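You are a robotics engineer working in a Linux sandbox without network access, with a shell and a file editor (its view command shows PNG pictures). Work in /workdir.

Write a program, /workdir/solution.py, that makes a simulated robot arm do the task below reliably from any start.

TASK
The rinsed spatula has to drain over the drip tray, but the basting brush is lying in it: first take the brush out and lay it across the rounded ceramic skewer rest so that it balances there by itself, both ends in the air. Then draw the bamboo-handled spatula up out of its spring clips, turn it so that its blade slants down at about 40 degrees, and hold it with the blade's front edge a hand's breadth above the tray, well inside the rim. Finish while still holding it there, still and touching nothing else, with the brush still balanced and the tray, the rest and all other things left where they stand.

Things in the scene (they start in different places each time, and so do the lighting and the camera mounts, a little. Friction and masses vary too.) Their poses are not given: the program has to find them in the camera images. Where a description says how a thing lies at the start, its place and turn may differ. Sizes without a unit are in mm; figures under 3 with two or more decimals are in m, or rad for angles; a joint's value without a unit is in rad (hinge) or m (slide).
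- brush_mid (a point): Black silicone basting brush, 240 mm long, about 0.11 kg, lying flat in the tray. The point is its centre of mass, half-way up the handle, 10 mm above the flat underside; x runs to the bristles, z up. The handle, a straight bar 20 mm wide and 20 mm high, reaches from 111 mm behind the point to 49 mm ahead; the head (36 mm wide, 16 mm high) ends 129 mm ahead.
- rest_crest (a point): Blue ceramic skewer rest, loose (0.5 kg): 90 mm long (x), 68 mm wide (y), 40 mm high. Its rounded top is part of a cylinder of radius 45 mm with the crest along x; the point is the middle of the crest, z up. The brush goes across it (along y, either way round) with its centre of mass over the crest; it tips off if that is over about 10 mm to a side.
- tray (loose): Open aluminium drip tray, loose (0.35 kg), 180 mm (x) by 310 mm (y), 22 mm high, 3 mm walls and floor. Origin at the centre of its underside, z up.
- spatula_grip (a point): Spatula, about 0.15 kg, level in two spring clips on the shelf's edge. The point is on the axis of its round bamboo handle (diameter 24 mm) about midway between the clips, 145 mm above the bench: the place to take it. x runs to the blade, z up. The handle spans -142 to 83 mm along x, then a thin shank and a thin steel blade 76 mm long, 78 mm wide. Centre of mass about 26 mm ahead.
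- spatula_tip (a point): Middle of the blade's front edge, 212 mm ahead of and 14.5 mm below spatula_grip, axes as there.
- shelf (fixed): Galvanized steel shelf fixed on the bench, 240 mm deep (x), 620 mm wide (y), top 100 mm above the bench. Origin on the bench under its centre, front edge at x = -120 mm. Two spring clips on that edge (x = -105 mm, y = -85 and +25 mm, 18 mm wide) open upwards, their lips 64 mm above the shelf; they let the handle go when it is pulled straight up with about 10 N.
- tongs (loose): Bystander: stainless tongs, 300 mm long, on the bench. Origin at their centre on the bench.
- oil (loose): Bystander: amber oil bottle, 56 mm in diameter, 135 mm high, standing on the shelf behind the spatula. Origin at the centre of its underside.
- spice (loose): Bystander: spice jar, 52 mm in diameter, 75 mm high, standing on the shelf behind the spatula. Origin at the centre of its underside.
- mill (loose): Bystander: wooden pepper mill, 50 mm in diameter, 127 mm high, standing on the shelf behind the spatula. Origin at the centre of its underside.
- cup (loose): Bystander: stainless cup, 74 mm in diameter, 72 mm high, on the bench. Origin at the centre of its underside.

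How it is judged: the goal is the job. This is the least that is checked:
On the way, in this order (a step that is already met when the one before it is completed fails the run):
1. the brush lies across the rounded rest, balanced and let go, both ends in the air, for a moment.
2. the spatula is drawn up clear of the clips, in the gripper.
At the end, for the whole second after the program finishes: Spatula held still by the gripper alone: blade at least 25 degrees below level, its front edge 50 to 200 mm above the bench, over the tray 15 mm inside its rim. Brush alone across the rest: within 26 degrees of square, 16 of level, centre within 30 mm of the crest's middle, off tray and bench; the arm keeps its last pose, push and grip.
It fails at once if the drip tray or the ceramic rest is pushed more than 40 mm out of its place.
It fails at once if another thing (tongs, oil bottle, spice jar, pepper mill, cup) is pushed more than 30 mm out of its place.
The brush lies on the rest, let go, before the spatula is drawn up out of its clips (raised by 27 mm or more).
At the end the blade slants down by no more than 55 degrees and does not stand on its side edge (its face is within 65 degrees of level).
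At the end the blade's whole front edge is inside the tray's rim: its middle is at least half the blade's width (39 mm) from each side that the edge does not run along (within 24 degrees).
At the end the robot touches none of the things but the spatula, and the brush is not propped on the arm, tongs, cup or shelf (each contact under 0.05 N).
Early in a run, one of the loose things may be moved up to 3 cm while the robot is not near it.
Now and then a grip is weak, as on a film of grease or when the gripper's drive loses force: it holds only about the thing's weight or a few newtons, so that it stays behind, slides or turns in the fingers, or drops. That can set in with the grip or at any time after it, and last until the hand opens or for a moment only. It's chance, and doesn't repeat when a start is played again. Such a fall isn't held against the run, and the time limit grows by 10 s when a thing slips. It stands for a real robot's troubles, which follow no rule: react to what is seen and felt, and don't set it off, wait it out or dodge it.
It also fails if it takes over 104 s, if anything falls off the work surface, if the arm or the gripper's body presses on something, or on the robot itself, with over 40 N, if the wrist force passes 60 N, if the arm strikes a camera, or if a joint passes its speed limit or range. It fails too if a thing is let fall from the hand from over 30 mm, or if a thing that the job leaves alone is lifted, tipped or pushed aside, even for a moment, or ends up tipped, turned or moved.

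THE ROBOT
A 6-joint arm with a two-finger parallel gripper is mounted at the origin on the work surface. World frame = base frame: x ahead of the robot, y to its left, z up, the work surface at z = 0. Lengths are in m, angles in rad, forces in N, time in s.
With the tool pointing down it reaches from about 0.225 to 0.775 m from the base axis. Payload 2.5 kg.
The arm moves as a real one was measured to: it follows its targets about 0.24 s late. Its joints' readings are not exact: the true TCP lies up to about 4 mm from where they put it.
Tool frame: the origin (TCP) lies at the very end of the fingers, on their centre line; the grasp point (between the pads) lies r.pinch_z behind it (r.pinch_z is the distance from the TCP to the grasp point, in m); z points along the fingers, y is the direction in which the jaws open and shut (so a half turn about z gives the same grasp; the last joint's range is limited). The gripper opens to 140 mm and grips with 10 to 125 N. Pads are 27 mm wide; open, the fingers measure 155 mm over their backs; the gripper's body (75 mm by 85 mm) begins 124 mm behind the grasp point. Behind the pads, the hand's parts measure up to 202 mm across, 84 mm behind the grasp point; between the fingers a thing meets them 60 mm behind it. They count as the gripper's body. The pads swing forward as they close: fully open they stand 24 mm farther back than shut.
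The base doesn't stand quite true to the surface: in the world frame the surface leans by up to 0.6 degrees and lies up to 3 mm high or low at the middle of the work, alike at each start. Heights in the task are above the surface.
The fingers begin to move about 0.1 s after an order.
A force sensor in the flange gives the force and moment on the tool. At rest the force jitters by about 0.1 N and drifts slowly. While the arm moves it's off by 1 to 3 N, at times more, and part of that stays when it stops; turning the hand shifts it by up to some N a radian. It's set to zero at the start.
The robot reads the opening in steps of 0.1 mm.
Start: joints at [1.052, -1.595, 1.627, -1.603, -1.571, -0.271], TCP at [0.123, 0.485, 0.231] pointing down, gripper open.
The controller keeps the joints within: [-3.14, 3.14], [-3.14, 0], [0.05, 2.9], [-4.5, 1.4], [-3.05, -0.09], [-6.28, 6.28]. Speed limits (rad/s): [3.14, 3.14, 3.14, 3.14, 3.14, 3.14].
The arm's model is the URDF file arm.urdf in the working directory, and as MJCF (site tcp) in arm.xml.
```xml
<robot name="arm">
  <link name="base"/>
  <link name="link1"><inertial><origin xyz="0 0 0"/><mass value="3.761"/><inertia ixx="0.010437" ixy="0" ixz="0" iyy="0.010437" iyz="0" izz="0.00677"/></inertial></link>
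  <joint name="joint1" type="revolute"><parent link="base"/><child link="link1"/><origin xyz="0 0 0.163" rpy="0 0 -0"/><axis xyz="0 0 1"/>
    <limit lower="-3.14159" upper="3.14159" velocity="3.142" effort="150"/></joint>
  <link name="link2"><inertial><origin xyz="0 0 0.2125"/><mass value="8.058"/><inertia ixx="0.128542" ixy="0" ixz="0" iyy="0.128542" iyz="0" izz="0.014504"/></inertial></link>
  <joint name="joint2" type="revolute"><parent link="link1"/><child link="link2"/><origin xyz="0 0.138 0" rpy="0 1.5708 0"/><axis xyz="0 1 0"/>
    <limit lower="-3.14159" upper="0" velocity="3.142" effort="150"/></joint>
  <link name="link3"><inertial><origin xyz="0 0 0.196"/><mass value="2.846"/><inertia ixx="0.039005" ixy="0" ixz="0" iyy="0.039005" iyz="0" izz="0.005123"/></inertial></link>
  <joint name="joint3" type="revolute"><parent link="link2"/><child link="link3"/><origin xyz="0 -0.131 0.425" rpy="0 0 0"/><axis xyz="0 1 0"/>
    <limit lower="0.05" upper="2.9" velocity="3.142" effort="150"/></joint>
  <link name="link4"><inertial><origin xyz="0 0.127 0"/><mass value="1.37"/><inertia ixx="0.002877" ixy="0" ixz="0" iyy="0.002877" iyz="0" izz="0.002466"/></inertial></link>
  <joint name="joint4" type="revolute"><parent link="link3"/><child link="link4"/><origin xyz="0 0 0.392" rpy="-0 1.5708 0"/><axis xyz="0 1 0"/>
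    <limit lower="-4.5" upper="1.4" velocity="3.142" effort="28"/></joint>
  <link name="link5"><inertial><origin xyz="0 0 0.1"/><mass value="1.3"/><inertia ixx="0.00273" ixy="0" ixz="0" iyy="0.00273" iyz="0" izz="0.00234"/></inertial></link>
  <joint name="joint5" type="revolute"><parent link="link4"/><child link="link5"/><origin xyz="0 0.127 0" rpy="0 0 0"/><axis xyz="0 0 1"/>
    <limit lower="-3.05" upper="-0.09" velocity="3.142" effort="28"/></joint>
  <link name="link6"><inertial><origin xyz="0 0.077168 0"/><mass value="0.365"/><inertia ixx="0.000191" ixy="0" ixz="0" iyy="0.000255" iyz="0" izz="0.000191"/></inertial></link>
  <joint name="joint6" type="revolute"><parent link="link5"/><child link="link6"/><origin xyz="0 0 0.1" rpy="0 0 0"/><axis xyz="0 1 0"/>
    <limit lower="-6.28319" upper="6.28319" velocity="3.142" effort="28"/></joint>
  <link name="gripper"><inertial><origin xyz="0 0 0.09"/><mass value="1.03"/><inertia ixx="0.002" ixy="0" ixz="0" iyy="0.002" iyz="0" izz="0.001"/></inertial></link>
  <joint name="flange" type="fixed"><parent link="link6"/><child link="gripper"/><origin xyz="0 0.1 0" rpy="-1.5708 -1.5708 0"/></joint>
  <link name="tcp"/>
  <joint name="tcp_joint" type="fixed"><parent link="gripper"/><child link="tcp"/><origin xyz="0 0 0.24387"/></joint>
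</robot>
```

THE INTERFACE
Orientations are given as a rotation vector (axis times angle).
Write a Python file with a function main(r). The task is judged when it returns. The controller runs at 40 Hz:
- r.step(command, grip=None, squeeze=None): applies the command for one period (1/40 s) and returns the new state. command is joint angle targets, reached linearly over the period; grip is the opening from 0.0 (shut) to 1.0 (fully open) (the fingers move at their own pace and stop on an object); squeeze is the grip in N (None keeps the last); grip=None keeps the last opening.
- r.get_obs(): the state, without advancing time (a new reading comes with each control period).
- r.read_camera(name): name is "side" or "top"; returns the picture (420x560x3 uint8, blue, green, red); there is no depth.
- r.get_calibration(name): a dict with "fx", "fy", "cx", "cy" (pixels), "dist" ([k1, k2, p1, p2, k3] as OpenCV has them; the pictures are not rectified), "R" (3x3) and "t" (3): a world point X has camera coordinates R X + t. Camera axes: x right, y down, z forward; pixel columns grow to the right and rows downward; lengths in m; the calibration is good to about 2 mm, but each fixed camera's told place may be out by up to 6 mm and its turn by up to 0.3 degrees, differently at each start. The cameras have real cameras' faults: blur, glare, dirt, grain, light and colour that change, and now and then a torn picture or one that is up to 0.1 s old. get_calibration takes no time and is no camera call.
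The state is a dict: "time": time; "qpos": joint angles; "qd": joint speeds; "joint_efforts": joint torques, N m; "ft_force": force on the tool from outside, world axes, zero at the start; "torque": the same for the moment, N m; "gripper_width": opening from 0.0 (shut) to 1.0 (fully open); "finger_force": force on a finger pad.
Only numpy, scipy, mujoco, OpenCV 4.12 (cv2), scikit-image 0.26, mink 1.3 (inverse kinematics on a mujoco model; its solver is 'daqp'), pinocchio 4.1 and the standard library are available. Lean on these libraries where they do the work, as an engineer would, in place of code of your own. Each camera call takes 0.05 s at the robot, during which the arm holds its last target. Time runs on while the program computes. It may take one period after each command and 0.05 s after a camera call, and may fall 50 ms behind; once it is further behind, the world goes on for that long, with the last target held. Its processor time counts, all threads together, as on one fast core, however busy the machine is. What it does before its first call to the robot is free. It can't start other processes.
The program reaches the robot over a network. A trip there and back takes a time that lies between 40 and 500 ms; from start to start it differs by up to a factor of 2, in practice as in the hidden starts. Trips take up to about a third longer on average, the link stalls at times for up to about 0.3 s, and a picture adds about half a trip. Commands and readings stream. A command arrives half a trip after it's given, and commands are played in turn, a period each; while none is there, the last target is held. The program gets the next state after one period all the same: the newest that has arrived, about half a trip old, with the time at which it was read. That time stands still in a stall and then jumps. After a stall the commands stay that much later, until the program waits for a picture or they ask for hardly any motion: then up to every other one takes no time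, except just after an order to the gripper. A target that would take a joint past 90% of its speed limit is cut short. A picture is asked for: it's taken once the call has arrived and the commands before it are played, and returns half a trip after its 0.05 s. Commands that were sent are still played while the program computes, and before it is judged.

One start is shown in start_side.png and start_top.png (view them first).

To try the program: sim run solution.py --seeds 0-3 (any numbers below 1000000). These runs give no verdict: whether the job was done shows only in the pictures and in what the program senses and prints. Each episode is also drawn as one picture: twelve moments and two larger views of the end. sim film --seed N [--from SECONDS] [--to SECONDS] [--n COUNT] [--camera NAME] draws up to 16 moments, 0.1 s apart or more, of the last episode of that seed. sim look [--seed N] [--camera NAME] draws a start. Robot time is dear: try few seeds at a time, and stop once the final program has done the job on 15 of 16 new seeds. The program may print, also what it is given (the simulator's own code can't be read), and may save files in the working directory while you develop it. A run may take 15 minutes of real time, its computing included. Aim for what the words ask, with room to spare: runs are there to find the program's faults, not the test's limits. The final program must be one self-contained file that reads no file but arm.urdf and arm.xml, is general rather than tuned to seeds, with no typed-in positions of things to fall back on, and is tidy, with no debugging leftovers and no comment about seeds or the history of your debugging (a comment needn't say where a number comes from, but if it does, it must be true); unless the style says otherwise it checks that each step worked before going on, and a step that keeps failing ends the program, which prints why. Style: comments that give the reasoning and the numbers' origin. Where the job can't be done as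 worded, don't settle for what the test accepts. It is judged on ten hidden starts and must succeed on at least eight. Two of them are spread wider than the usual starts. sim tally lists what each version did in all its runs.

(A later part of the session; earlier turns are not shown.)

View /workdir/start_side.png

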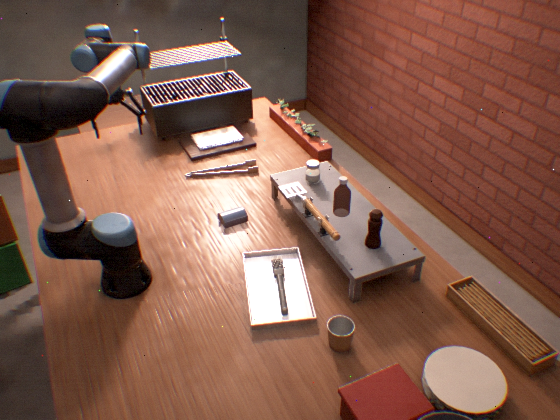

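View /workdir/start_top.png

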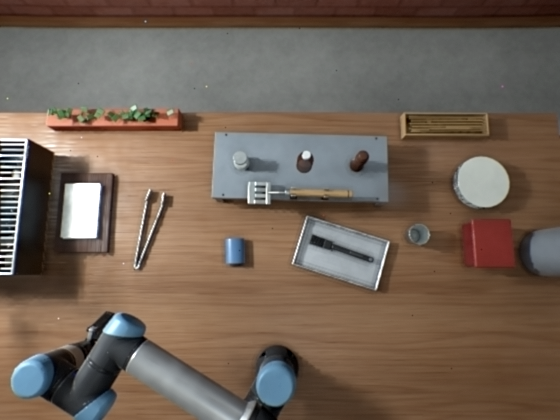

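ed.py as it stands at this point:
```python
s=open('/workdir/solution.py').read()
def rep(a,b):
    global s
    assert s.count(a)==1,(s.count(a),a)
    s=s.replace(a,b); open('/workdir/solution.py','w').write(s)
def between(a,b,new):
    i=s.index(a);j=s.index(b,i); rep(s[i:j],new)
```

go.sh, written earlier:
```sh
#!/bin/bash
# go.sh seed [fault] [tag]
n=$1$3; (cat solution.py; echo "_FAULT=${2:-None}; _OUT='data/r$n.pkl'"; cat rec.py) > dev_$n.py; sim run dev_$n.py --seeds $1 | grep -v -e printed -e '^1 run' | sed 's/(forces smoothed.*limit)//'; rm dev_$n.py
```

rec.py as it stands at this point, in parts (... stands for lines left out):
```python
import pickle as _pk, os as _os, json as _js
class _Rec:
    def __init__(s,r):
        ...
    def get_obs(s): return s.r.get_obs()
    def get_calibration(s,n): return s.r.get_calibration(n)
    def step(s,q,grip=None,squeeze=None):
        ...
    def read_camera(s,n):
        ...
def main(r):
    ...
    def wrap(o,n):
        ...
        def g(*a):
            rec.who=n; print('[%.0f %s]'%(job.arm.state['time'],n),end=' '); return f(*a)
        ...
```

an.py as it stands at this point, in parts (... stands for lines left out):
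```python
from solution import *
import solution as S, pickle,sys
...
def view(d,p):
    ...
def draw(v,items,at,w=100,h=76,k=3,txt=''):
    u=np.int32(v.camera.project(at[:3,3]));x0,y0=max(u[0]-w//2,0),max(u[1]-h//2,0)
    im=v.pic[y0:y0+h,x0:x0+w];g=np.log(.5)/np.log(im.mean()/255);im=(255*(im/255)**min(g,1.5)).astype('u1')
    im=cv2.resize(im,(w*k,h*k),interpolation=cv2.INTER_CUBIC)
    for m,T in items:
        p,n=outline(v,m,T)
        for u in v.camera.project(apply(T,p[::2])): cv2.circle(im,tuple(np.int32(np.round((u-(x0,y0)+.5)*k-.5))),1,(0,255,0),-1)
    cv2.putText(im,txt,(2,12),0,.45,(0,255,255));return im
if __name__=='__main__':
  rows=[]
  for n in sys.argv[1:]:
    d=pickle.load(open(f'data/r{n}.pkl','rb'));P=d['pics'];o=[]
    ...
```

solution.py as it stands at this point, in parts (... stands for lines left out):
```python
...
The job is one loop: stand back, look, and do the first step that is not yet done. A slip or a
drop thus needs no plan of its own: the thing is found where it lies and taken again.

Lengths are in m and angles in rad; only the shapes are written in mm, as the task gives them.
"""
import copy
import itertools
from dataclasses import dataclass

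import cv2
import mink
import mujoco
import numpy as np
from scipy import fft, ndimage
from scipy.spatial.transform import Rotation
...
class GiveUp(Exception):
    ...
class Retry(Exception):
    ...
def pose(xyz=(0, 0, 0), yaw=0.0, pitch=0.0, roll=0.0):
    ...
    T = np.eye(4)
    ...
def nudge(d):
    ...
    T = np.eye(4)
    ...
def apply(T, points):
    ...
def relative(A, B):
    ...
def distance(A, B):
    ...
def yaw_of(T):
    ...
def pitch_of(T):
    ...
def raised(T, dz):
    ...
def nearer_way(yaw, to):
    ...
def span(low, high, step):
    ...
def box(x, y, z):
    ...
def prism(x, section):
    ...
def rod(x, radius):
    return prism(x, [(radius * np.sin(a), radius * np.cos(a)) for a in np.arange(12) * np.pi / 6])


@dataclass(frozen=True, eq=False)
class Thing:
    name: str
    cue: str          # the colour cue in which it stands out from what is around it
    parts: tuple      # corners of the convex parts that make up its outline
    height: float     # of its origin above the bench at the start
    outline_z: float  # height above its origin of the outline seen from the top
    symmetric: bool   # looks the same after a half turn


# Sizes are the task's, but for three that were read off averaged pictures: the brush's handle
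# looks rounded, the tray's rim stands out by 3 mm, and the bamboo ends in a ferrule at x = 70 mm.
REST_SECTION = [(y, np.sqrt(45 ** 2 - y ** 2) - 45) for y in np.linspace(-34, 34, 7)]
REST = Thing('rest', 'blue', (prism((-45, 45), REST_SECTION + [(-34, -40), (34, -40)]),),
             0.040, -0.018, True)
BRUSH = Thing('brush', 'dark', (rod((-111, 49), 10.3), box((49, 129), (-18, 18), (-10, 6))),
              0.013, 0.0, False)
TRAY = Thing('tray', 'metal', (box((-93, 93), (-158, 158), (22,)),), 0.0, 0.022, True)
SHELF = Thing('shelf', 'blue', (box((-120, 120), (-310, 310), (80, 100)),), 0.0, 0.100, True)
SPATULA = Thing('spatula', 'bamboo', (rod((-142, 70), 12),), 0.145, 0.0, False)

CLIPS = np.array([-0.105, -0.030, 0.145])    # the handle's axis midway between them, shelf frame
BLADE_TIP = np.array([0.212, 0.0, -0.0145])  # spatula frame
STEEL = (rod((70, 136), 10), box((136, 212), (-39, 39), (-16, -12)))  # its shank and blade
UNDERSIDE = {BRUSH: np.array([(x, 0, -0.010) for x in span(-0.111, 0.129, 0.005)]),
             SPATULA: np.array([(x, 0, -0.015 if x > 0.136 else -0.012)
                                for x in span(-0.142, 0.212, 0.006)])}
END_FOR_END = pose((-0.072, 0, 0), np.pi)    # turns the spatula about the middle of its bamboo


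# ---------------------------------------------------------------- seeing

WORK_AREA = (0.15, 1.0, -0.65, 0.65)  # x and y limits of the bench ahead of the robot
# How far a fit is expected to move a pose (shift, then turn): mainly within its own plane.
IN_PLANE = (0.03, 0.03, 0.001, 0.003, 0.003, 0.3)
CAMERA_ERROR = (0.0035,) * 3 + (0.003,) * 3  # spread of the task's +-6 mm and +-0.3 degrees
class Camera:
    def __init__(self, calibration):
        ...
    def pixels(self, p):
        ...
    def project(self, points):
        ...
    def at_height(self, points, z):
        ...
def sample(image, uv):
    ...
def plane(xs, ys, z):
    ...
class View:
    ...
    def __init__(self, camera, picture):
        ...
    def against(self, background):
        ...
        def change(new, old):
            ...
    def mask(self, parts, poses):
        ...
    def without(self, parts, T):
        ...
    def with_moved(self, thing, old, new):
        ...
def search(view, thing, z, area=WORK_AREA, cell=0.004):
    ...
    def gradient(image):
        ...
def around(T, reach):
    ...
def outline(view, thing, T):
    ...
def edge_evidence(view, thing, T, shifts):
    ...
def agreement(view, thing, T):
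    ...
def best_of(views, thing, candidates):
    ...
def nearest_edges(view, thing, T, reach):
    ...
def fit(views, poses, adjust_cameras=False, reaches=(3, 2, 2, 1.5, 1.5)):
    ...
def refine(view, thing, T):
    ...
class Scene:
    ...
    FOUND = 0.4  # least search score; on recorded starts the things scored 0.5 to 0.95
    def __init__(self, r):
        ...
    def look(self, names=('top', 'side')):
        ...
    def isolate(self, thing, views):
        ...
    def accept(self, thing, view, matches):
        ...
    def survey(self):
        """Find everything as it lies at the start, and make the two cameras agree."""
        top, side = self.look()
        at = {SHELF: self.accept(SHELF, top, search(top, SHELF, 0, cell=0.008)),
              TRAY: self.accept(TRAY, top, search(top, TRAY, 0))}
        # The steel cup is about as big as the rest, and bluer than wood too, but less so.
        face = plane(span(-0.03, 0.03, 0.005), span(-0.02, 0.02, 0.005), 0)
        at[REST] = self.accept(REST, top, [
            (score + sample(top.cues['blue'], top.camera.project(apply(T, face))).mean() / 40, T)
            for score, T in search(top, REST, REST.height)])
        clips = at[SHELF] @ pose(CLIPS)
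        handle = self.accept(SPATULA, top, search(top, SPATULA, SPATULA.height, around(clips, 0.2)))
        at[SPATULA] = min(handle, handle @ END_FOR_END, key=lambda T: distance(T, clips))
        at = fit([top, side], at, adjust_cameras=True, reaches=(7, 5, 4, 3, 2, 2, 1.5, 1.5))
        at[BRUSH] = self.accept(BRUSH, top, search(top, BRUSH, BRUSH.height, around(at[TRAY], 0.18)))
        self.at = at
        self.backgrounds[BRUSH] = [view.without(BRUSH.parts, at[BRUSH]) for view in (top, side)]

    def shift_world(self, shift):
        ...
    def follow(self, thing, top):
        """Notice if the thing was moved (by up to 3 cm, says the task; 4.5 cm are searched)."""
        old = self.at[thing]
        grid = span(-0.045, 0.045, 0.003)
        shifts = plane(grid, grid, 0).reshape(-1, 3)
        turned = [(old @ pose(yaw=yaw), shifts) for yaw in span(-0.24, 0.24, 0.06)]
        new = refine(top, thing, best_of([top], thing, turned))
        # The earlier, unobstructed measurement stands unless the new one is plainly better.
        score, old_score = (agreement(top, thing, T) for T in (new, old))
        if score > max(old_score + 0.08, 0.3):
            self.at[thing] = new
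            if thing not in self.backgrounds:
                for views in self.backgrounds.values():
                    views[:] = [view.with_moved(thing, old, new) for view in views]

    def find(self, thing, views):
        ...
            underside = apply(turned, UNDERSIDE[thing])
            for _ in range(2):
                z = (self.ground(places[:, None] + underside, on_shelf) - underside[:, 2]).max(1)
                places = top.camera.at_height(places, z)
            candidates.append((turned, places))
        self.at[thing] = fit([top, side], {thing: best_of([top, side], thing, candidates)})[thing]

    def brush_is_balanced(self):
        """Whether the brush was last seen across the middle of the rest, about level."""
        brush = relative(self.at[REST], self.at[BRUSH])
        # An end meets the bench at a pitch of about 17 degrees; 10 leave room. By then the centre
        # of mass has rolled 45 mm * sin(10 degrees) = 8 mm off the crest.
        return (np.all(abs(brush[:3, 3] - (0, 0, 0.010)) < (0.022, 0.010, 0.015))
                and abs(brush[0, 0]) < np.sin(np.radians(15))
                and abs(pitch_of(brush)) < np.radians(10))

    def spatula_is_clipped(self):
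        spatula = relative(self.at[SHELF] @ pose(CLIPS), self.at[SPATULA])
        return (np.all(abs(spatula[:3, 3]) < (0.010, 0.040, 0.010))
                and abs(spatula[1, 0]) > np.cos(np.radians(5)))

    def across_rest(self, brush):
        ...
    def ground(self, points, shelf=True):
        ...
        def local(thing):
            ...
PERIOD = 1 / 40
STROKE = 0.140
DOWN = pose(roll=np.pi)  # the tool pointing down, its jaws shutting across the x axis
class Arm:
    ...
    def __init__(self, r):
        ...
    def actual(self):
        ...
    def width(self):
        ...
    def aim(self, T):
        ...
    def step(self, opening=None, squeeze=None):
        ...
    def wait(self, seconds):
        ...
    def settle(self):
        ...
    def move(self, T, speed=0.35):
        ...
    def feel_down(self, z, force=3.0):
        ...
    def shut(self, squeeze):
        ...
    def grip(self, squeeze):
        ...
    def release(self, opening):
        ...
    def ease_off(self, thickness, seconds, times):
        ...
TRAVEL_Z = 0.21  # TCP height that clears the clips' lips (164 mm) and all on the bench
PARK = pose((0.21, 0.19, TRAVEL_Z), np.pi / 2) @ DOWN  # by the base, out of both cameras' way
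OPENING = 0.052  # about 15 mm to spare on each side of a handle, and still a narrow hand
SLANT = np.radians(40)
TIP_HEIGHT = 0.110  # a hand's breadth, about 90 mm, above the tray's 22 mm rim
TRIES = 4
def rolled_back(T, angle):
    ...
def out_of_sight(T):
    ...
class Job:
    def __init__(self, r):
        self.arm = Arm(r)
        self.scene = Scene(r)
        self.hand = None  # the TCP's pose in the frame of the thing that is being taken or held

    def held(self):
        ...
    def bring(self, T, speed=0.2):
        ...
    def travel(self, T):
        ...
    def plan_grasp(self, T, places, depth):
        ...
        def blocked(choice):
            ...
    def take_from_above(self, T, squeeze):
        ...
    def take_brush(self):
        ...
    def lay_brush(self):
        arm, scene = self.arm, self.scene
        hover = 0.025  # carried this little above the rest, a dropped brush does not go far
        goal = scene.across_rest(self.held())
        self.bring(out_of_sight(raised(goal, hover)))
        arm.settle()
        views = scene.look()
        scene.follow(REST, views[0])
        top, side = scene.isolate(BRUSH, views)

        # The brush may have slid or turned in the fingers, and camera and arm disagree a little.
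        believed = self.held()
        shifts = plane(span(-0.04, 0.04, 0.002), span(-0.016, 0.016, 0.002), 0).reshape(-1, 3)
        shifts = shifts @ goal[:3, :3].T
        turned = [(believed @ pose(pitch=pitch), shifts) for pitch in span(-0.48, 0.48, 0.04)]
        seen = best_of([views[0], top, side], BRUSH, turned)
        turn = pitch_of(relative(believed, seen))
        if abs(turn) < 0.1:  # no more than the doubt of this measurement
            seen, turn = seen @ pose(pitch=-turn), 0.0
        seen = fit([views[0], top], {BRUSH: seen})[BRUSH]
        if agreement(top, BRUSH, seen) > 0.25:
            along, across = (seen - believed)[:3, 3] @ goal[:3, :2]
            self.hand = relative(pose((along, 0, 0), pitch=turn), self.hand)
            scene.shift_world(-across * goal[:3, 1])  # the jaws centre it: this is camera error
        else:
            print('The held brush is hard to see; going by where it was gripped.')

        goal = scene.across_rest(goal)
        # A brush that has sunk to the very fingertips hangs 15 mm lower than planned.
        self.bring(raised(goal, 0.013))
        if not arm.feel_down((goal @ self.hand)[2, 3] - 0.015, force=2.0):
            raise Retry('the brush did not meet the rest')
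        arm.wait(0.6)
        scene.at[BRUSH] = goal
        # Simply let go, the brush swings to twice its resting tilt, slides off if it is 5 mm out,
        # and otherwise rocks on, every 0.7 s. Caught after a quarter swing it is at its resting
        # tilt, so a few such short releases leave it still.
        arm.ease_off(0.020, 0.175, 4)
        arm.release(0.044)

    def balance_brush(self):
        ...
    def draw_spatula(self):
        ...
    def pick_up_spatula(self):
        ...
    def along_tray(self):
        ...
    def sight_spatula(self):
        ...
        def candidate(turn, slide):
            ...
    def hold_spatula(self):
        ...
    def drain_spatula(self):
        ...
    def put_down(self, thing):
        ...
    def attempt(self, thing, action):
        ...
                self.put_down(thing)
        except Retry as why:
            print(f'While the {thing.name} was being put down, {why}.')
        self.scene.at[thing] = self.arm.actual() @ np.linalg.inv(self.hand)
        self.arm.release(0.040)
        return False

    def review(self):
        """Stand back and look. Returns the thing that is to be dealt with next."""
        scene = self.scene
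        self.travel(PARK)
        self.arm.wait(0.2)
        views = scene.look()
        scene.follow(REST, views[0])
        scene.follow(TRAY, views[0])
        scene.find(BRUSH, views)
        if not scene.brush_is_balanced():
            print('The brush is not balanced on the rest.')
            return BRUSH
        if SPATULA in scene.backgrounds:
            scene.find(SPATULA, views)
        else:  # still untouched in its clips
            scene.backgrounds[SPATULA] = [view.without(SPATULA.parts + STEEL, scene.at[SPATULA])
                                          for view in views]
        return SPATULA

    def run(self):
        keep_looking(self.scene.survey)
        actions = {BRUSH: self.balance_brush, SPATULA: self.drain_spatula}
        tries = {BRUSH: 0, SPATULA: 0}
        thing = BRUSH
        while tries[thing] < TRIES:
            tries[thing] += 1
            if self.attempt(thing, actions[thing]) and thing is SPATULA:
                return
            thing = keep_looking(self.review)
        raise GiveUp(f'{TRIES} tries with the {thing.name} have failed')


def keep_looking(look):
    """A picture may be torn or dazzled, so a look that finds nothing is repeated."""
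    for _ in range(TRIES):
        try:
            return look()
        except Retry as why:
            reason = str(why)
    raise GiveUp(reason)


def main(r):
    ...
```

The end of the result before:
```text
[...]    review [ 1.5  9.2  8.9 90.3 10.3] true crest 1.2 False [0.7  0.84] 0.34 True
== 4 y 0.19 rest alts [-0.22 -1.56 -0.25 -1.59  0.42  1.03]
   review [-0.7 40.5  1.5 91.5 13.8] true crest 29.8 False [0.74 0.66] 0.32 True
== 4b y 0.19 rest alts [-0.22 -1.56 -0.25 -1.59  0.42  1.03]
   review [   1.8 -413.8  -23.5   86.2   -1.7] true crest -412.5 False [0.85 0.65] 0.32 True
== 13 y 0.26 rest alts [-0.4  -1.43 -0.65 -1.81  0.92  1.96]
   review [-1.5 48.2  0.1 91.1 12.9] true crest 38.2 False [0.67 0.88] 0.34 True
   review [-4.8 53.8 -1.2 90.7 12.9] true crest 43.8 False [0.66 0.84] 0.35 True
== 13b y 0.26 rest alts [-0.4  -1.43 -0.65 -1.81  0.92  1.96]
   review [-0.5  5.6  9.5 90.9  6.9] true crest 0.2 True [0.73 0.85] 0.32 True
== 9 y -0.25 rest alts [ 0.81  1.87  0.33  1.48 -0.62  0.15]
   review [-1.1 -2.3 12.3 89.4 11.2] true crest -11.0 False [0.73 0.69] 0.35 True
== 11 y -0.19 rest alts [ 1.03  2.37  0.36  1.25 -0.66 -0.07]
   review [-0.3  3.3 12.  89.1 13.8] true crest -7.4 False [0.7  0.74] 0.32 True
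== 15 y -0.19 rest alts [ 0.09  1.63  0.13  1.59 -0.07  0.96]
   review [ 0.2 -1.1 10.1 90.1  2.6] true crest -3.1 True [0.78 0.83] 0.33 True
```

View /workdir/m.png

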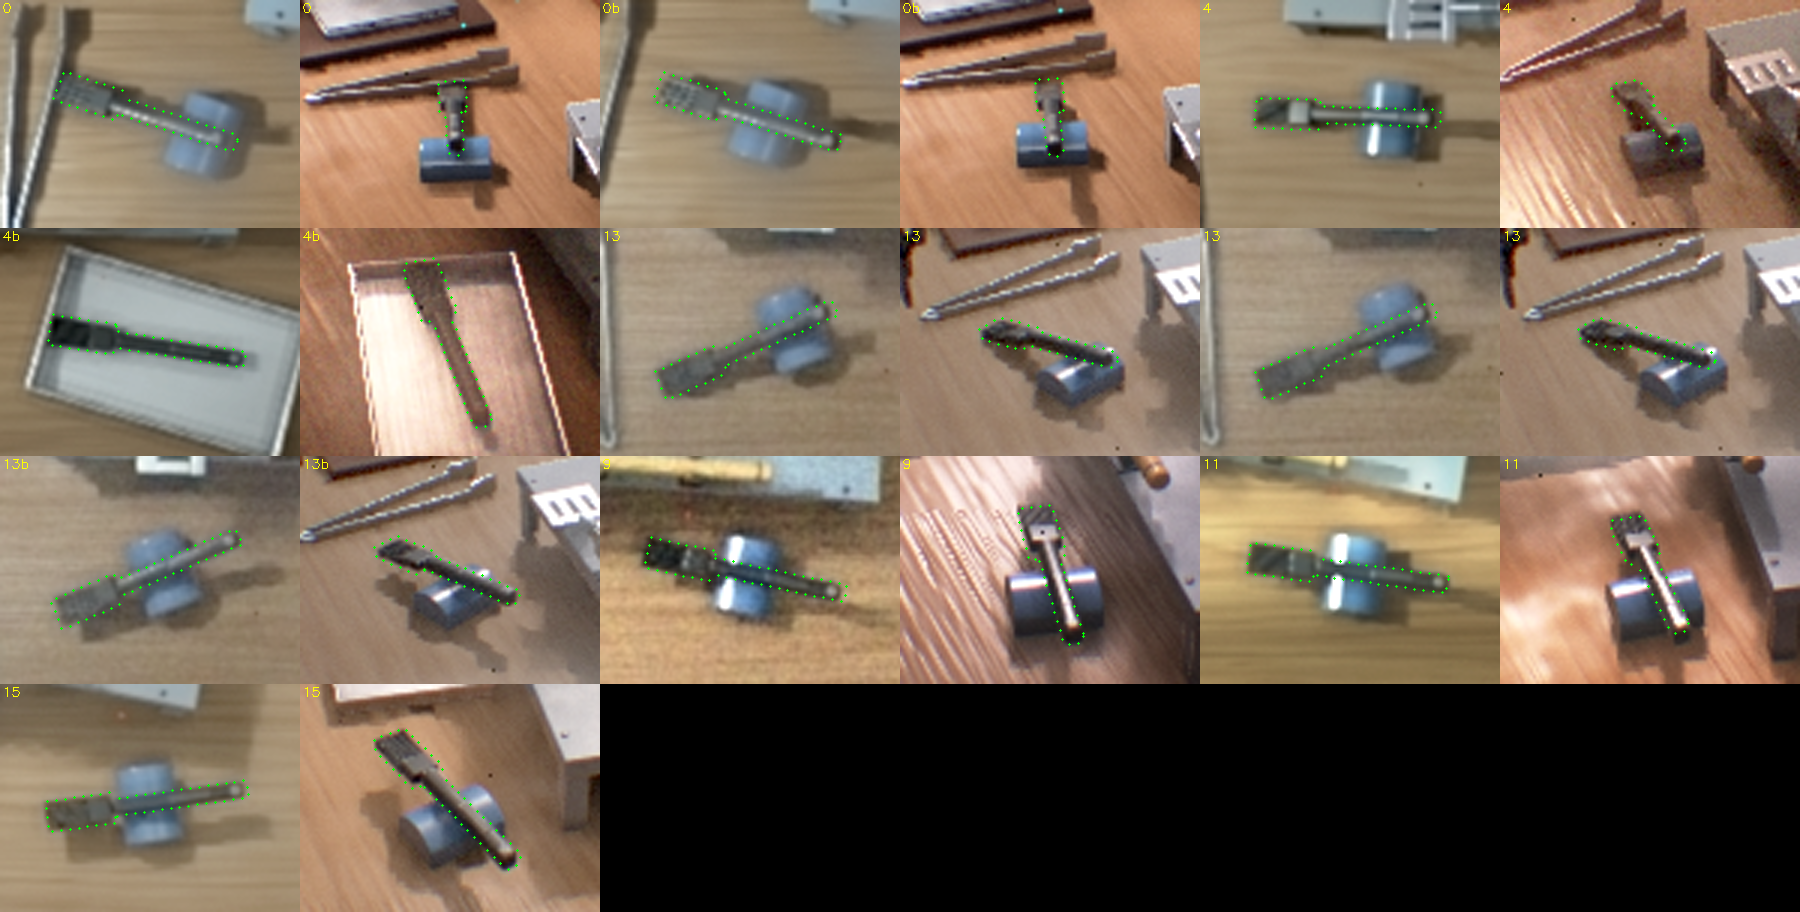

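```bash
cd /workdir; sed -i "s/rec.who=n; print/rec.who=n\n            if n=='draw_spatula' and _TMAX<45: raise GiveUp('dev')\n            print/" rec.py; for s in 13 8; do TMAX=36 ./go.sh $s "(9,0,'rev')" r; done; for s in 8 9; do TMAX=33 ./go.sh $s None c; done; python3 t6.py 13r 8r 8c 9c
```

View /workdir/m.png

```text
seed 13: ran (36.27 s, 1.23 s of it while the program computed)
  peaks : {'wrist_N': 21.31, 'joint_speed': 0.53}
    [0 take_brush] [16 lay_brush] [29 review] STOP dev
seed 13 drawn, picture: /workdir/pics/film_34_13.png
seed 8: ran (38.21 s, 1.17 s of it while the program computed)
  peaks : {'wrist_N': 30.57, 'joint_speed': 0.5}
    [0 take_brush] [14 lay_brush] [30 review] STOP dev
seed 8 drawn, picture: /workdir/pics/film_35_8.png
seed 8: ran (32.08 s, 1.04 s of it while the program computed)
  peaks : {'wrist_N': 4.42, 'joint_speed': 0.4}
    [0 take_brush] [14 lay_brush] [26 review] STOP dev
seed 8 drawn, picture: /workdir/pics/film_36_8.png
seed 9: ran (30.47 s, 1.16 s of it while the program computed)
  peaks : {'wrist_N': 18.82, 'joint_speed': 0.34}
    [0 take_brush] [13 lay_brush] [25 review] STOP dev
seed 9 drawn, picture: /workdir/pics/film_37_9.png
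== 13r y 0.26 rest alts [-0.4  -1.43 -0.65 -1.81  0.92  1.96]
   in hand [-0.23 -2.88 -1.27]
   review [ -2.1  -0.7  10.  -91.3   0. ] true crest -0.7 True [0.8  0.89] 0.32 True
== 8r y -0.20 rest alts [-0.03  1.56  0.95  2.17  0.12  0.84]
   in hand [-4.19 -5.04 -4.46]
   review [ -0.3  -2.8  10.1 -89.7   7.7] true crest -8.8 True [0.79 0.85] 0.33 True
== 8c y -0.20 rest alts [-0.03  1.56  0.95  2.17  0.12  0.84]
   in hand [ 3.2  -9.64 -3.13]
   review [ 0.3 -0.3 10.2 90.   0.9] true crest -1.0 True [0.79 0.83] 0.33 True
== 9c y -0.25 rest alts [ 0.81  1.87  0.33  1.48 -0.62  0.15]
   in hand [-1.09 -0.47 -0.84]
   review [ 1.4 -1.1 11.4 89.7  4.3] true crest -4.5 True [0.74 0.61] 0.35 True
```

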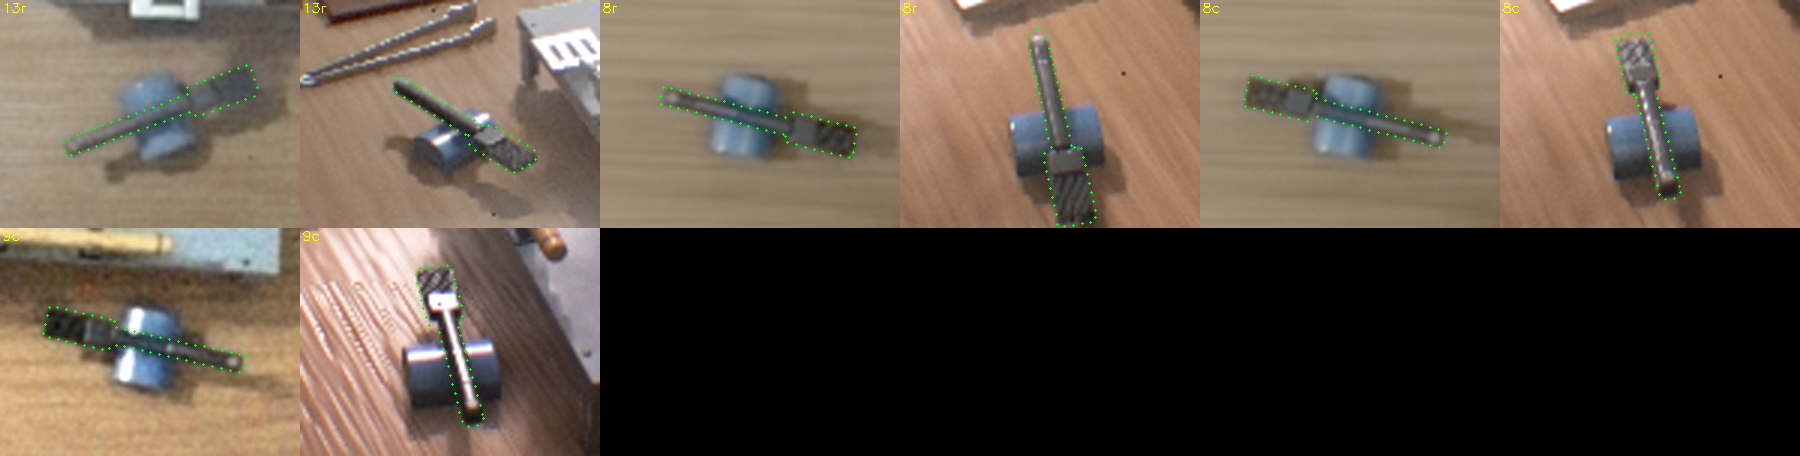

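```bash
cd /workdir; python3 - <<'E'
from ed import *
rep("BRUSH = Thing(","""# From above, the rest's upright flanks hardly look blue, and would put it 2 mm out.
REST_TOP = replace(REST, parts=(prism((-45, 45), REST_SECTION),))
BRUSH = Thing(""")
rep("import dataclass","import dataclass, replace")
rep("END_FOR_END = ","""# The brush balances this far ahead of where its outline puts the centre of mass: measured from
# its resting tilt, laid both ways round.
BALANCE_POINT = 0.003
END_FOR_END = """)
rep("        at[BRUSH] = self.accept(","        at[REST] = refine(top, REST_TOP, at[REST])\n        at[BRUSH] = self.accept(")
rep("new = refine(top, thing, best_of([top], thing, turned))","new = refine(top, shape, best_of([top], shape, turned))")
rep("        old = self.at[thing]\n","        old, shape = self.at[thing], REST_TOP if thing is REST else thing\n")
rep("(agreement(top, thing, T) for T in (new, old))","(agreement(top, shape, T) for T in (new, old))")
between("    def brush_is_balanced","    def spatula_is_clipped",'''    def brush_is_balanced(self, most_pitch):
        """Whether the brush was last seen across the middle of the rest, about level."""
        brush = relative(self.at[REST], self.at[BRUSH])
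        return (np.all(abs(brush[:3, 3] - (0, 0, 0.010)) < (0.022, 0.014, 0.008))
                and abs(brush[0, 0]) < np.sin(np.radians(15)) and abs(pitch_of(brush)) < most_pitch)

''')
rep("""        goal = scene.across_rest(goal)
""","""        goal = pose(self.trim) @ scene.across_rest(goal) @ pose((-BALANCE_POINT, 0, 0))
""")
rep("is being taken or held\n","is being taken or held\n        self.trim = np.zeros(3)  # correction to the brush's place, learnt from a poor balance\n")
between("    def review(self","        if SPATULA in scene",'''    def review(self, just_laid):
        """Stand back and look. Returns the thing that is to be dealt with next."""
        scene = self.scene
        self.travel(PARK)
        self.arm.wait(0.2)
        views = scene.look()
        scene.follow(REST, views[0])
        scene.follow(TRAY, views[0])
        scene.find(BRUSH, views)
        # An end meets the bench at a pitch of 17 degrees. A brush that balances with little to
        # spare is laid anew as long as there is time: that takes 30 s, and the spatula 20 s.
        if not scene.brush_is_balanced(np.radians(9 if self.arm.state['time'] < 45 else 13)):
            print('The brush is not balanced on the rest.')
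            if just_laid:
                # It tilts by 1 rad per 35 mm of offset: the rest's radius less half its own height.
                brush = scene.at[BRUSH]
                self.trim[:2] -= brush[:2, 0] * np.clip(0.035 * pitch_of(brush), -0.005, 0.005)
            return BRUSH
''')
rep("""            if self.attempt(thing, actions[thing]) and thing is SPATULA:
                return
            thing = keep_looking(self.review)""","""            done = self.attempt(thing, actions[thing])
            if done and thing is SPATULA:
                return
            thing = keep_looking(self.review, done)""")
rep("def keep_looking(look):","def keep_looking(look, *args):");rep("return look()","return look(*args)")
rep("span(-0.04, 0.04, 0.002), span(-0.016, 0.016, 0.002)","span(-0.06, 0.06, 0.002), span(-0.014, 0.014, 0.002)")
import pickle,numpy as np
for n in('8r','4','13r'):
    L=pickle.load(open(f'data/r{n}.pkl','rb'))['log'];k=np.argmax([np.linalg.norm(l['ft_force']) for l in L]);print(n,L[k]['time'],L[k]['ft_force'],L[k]['T'][:3,3])
E
./go.sh 20 "(1,2.2,'open',30,10)"; ./go.sh 21 "(2,4.6,'open',34,10)"; ./go.sh 22 "(2,1.5,'weak')";  python3 an.py 20 21 22
```

View /workdir/m.png

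```text
8r 27.0917 [ 0.37464296 14.37498998 31.15617644] [ 0.37529755 -0.20802206  0.04361951]
4 25.8667 [-5.94109225 -1.17276078 25.98839802] [0.49166792 0.19158087 0.04641304]
13r 26.8917 [ 0.52618751 -0.42915415 22.20849459] [0.45077108 0.25213394 0.04974644]
seed 20: ran (63.39 s, 1.97 s of it while the program computed)
  peaks : {'wrist_N': 19.83, 'joint_speed': 0.44}
    [0 take_brush] [14 lay_brush] 16 s, brush: it slipped out of the fingers.
    [16 review] The brush is not balanced on the rest.
    [20 take_brush] [34 lay_brush] [43 review] [47 draw_spatula] [60 sight_spatula] DONE
seed 20 drawn, picture: /workdir/pics/film_38_20.png
seed 21: stopped at 15.37 s: the force at the wrist passed 60 N (15.37 s, 0.43 s of it while the program computed)
  peaks : {'wrist_N': 61.2, 'joint_speed': 0.37}
    [0 take_brush] [13 lay_brush] 
seed 21 drawn, picture: /workdir/pics/film_39_21.png
seed 22: stopped at 58.63 s: the force at the wrist passed 60 N (58.63 s, 1.99 s of it while the program computed)
  peaks : {'wrist_N': 62.84, 'joint_speed': 0.35}
    [0 take_brush] [13 lay_brush] [25 review] [28 draw_spatula] 38 s, spatula: the grip lost its force.
    [38 put_down] [38 sight_spatula] [45 review] The brush is not balanced on the rest.
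    [47 take_brush] 
seed 22 drawn, picture: /workdir/pics/film_40_22.png
== 20 moved {'rest': 0, 'tray': 0}
  20 review [-27.  141.9 -13.9  98.2  -2.6] [0.84 0.42]
  36 lay_brush [-2.1  -4.   -2.3  -0.    0.    4.43 -1.37  0.  ] [0.76 0.47]
  47 review [-2.6 -1.9 10.4 89.9  6.9] [0.67 0.56]
  61 sight_spatula [433.3  -6.3 257.4  85.3  40. ] [0.62 0.12]
Traceback (most recent call last):
  File "/workdir/an.py", line 19, in <module>
    d=pickle.load(open(f'data/r{n}.pkl','rb'));P=d['pics'];o=[]
                  ~~~~^^^^^^^^^^^^^^^^^^^^^^^
FileNotFoundError: [Errno 2] No such file or directory: 'data/r21.pkl'
```

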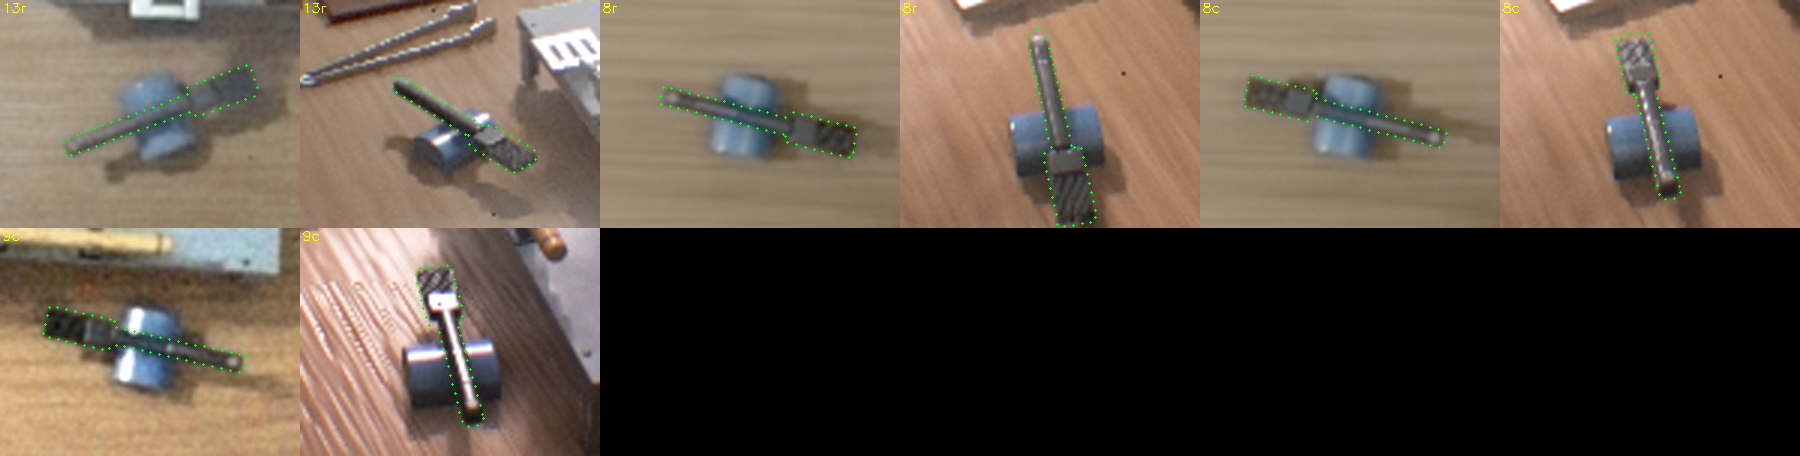

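View /workdir/pics/film_39_21.png

View /workdir/pics/film_40_22.png

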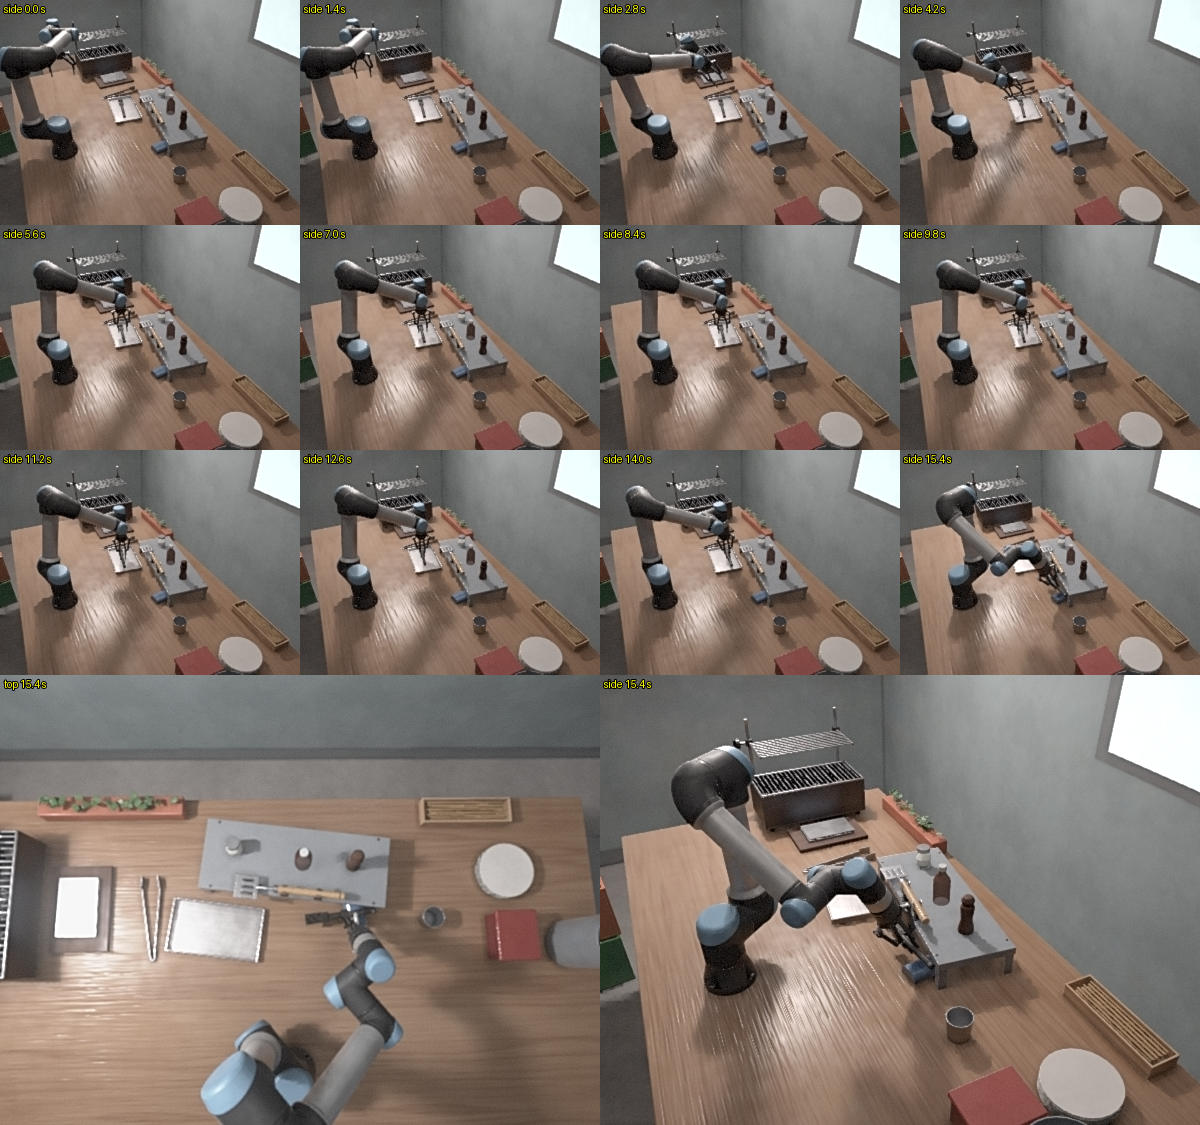

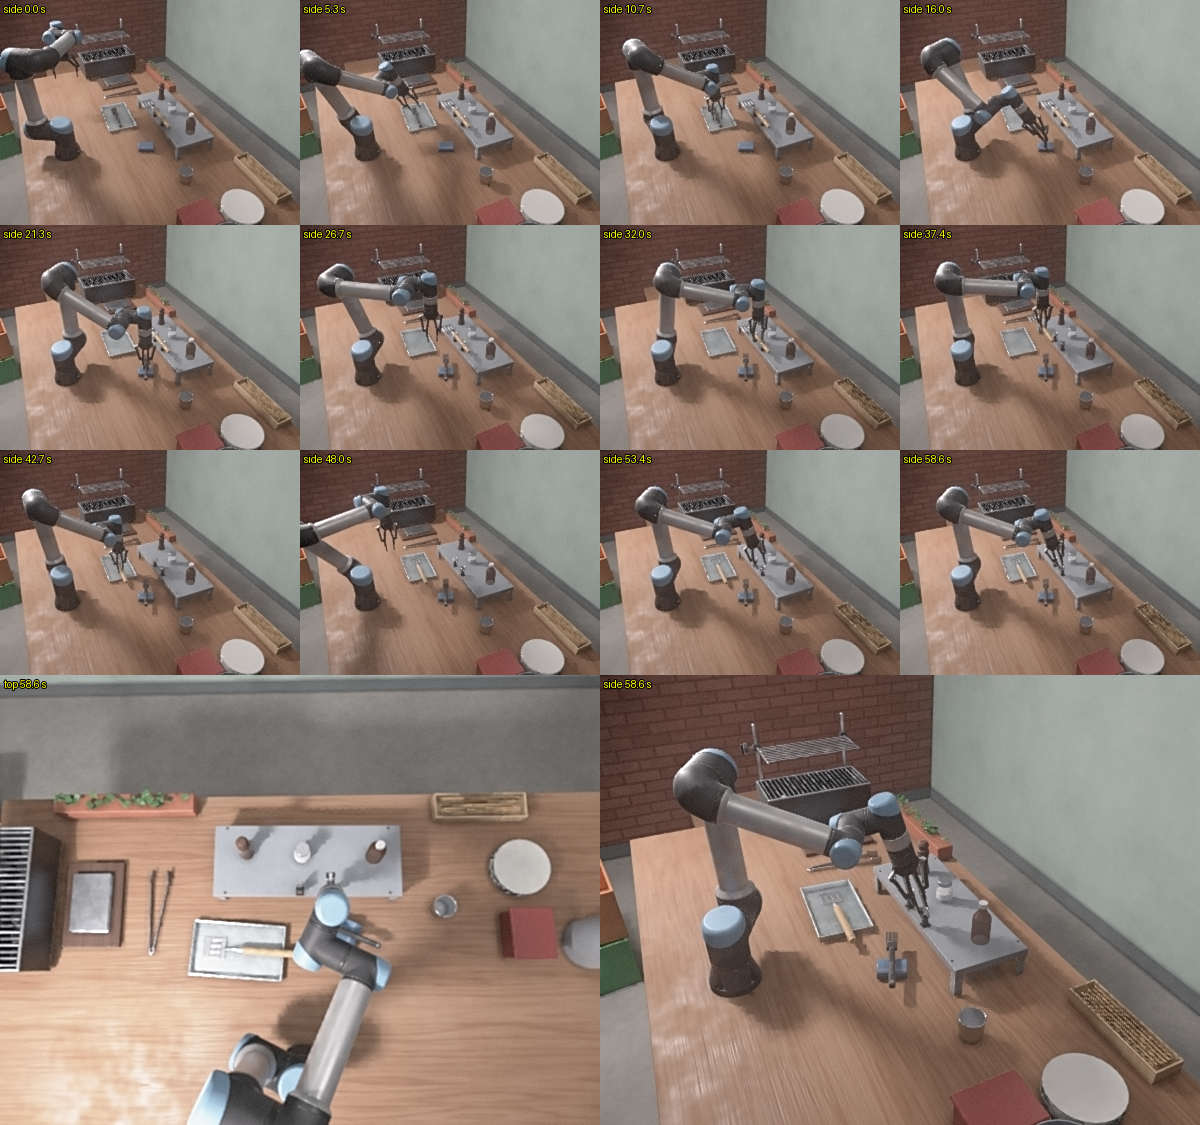

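```bash
cd /workdir; mkdir -p looks; for s in $(seq 20 99); do p=$(sim look --seed $s --camera top | sed 's/picture: //'); mv $p looks/$s.png || break; done; cat > t7.py <<'E'
from an import *
cal=pickle.load(open('data/s0.pkl','rb'))['cal']['top'];rows=[]
import glob
for s in sorted(int(x[6:-4]) for x in glob.glob('looks/*')):
    v=View(Camera(cal),cv2.imread(f'looks/{s}.png'));b=lambda m:max(m,key=lambda x:x[0])
    sh=refine(v,SHELF,b(search(v,SHELF,0,cell=.008))[1]);st,tr=b(search(v,TRAY,0));sr,re=b(search(v,REST,.04));re=refine(v,REST,re);sb,br=b(search(v,BRUSH,.013,around(tr,.18)));br=refine(v,BRUSH,br)
    ss,sp=b(search(v,SPATULA,.145,around(sh@pose(CLIPS),.2)))
    R=relative(sh,re);c=apply(R@pose(yaw=np.pi/2),np.vstack(BRUSH.parts))
    rows.append([s,*f(R)[[0,1,3]],-120-c[:,0].max()*1e3,*f(relative(sh,br))[[0,1,3]],*f(re)[:2],*f(br)[:2],*f(sh)[[0,3]],st*100,sr*100,sb*100,ss*100])
rows=np.array(rows).round().astype(int);print('seed restx resty yaw clear | brush x y yaw | rest w | brush w | shelf x yaw| scores');o=rows[np.argsort(rows[:,4])];print(o[:8]);o2=rows[np.argsort(-rows[:,5])];print(o2[:5]);print(rows.min(0),rows.max(0),rows[rows.argmin(0),0],sep='\n')
ids=list(o[:6,0])+list(o2[:3,0])+[rows[rows[:,k].argmin(),0] for k in(8,14,16)]
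I=[cv2.putText(cv2.resize(cv2.imread(f'looks/{s}.png')[110:310,110:450],(612,360),interpolation=2),str(s),(3,20),0,.7,(0,255,255),2) for s in ids]
cv2.imwrite('m.png',np.vstack([np.hstack(I[i:i+3]) for i in range(0,12,3)]))
E
python3 t7.py
```

View /workdir/m.png

```text
seed restx resty yaw clear | brush x y yaw | rest w | brush w | shelf x yaw| scores
[[  39  -36 -493  -43 -186 -329  219  113  551 -517  396  237  678  -11   78   71   87   58]
 [  54 -137 -102   33  -52 -259  270  107  549 -132  482  253  700   -8   68   81   81   92]
 [  21 -139 -221   18  -24 -258  254   85  511 -210  450  276  676   -7   67   77   87   89]
 [  60 -175  402  -24  -13 -160  -72  100  516  263  533 -211  693    0   45   90   88   57]
 [  38 -179 -202  -23   -9 -262  200   86  494 -285  459  124  696   -7   83   90   89   78]
 [  94 -180 -232   32   -8 -277  134  101  500 -123  445  252  705   -6   73   90   87   81]
 [  34 -159 -219   17   -3 -292  198  102  501 -195  419  234  685   -7   83   87   85   63]
 [  85 -180  187  -12   16 -246 -213   82  495  212  443 -190  681    2   82   90   91   79]]
[[  60 -175  402  -24  -13 -160  -72  100  516  263  533 -211  693    0   45   90   88   57]
 [  90 -245 -355    1  108 -177   74   94  445 -279  505  150  683    1   55   91   81   88]
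 [  67 -228  255  -25   38 -185  -86   88  488  170  487 -174  682   -7   72   93   89   81]
 [  80 -242  310    1  105 -197  -78  108  484  140  518 -250  717   -2   57   90   91   76]
 [  91 -255 -306   18   92 -210  169  110  428 -244  506  227  704   -4   63   93   87   77]]
[  20 -368 -493  -43 -186 -333 -362   66  382 -517  376 -321  669  -13   45   71   65   52]
[  99  -36  402   33  206 -160  284  115  551  276  533  284  758   16   89   94   92   93]
[20 79 39 39 39 37 89 37 30 39 30 82 72 79 60 39 76 24]
```

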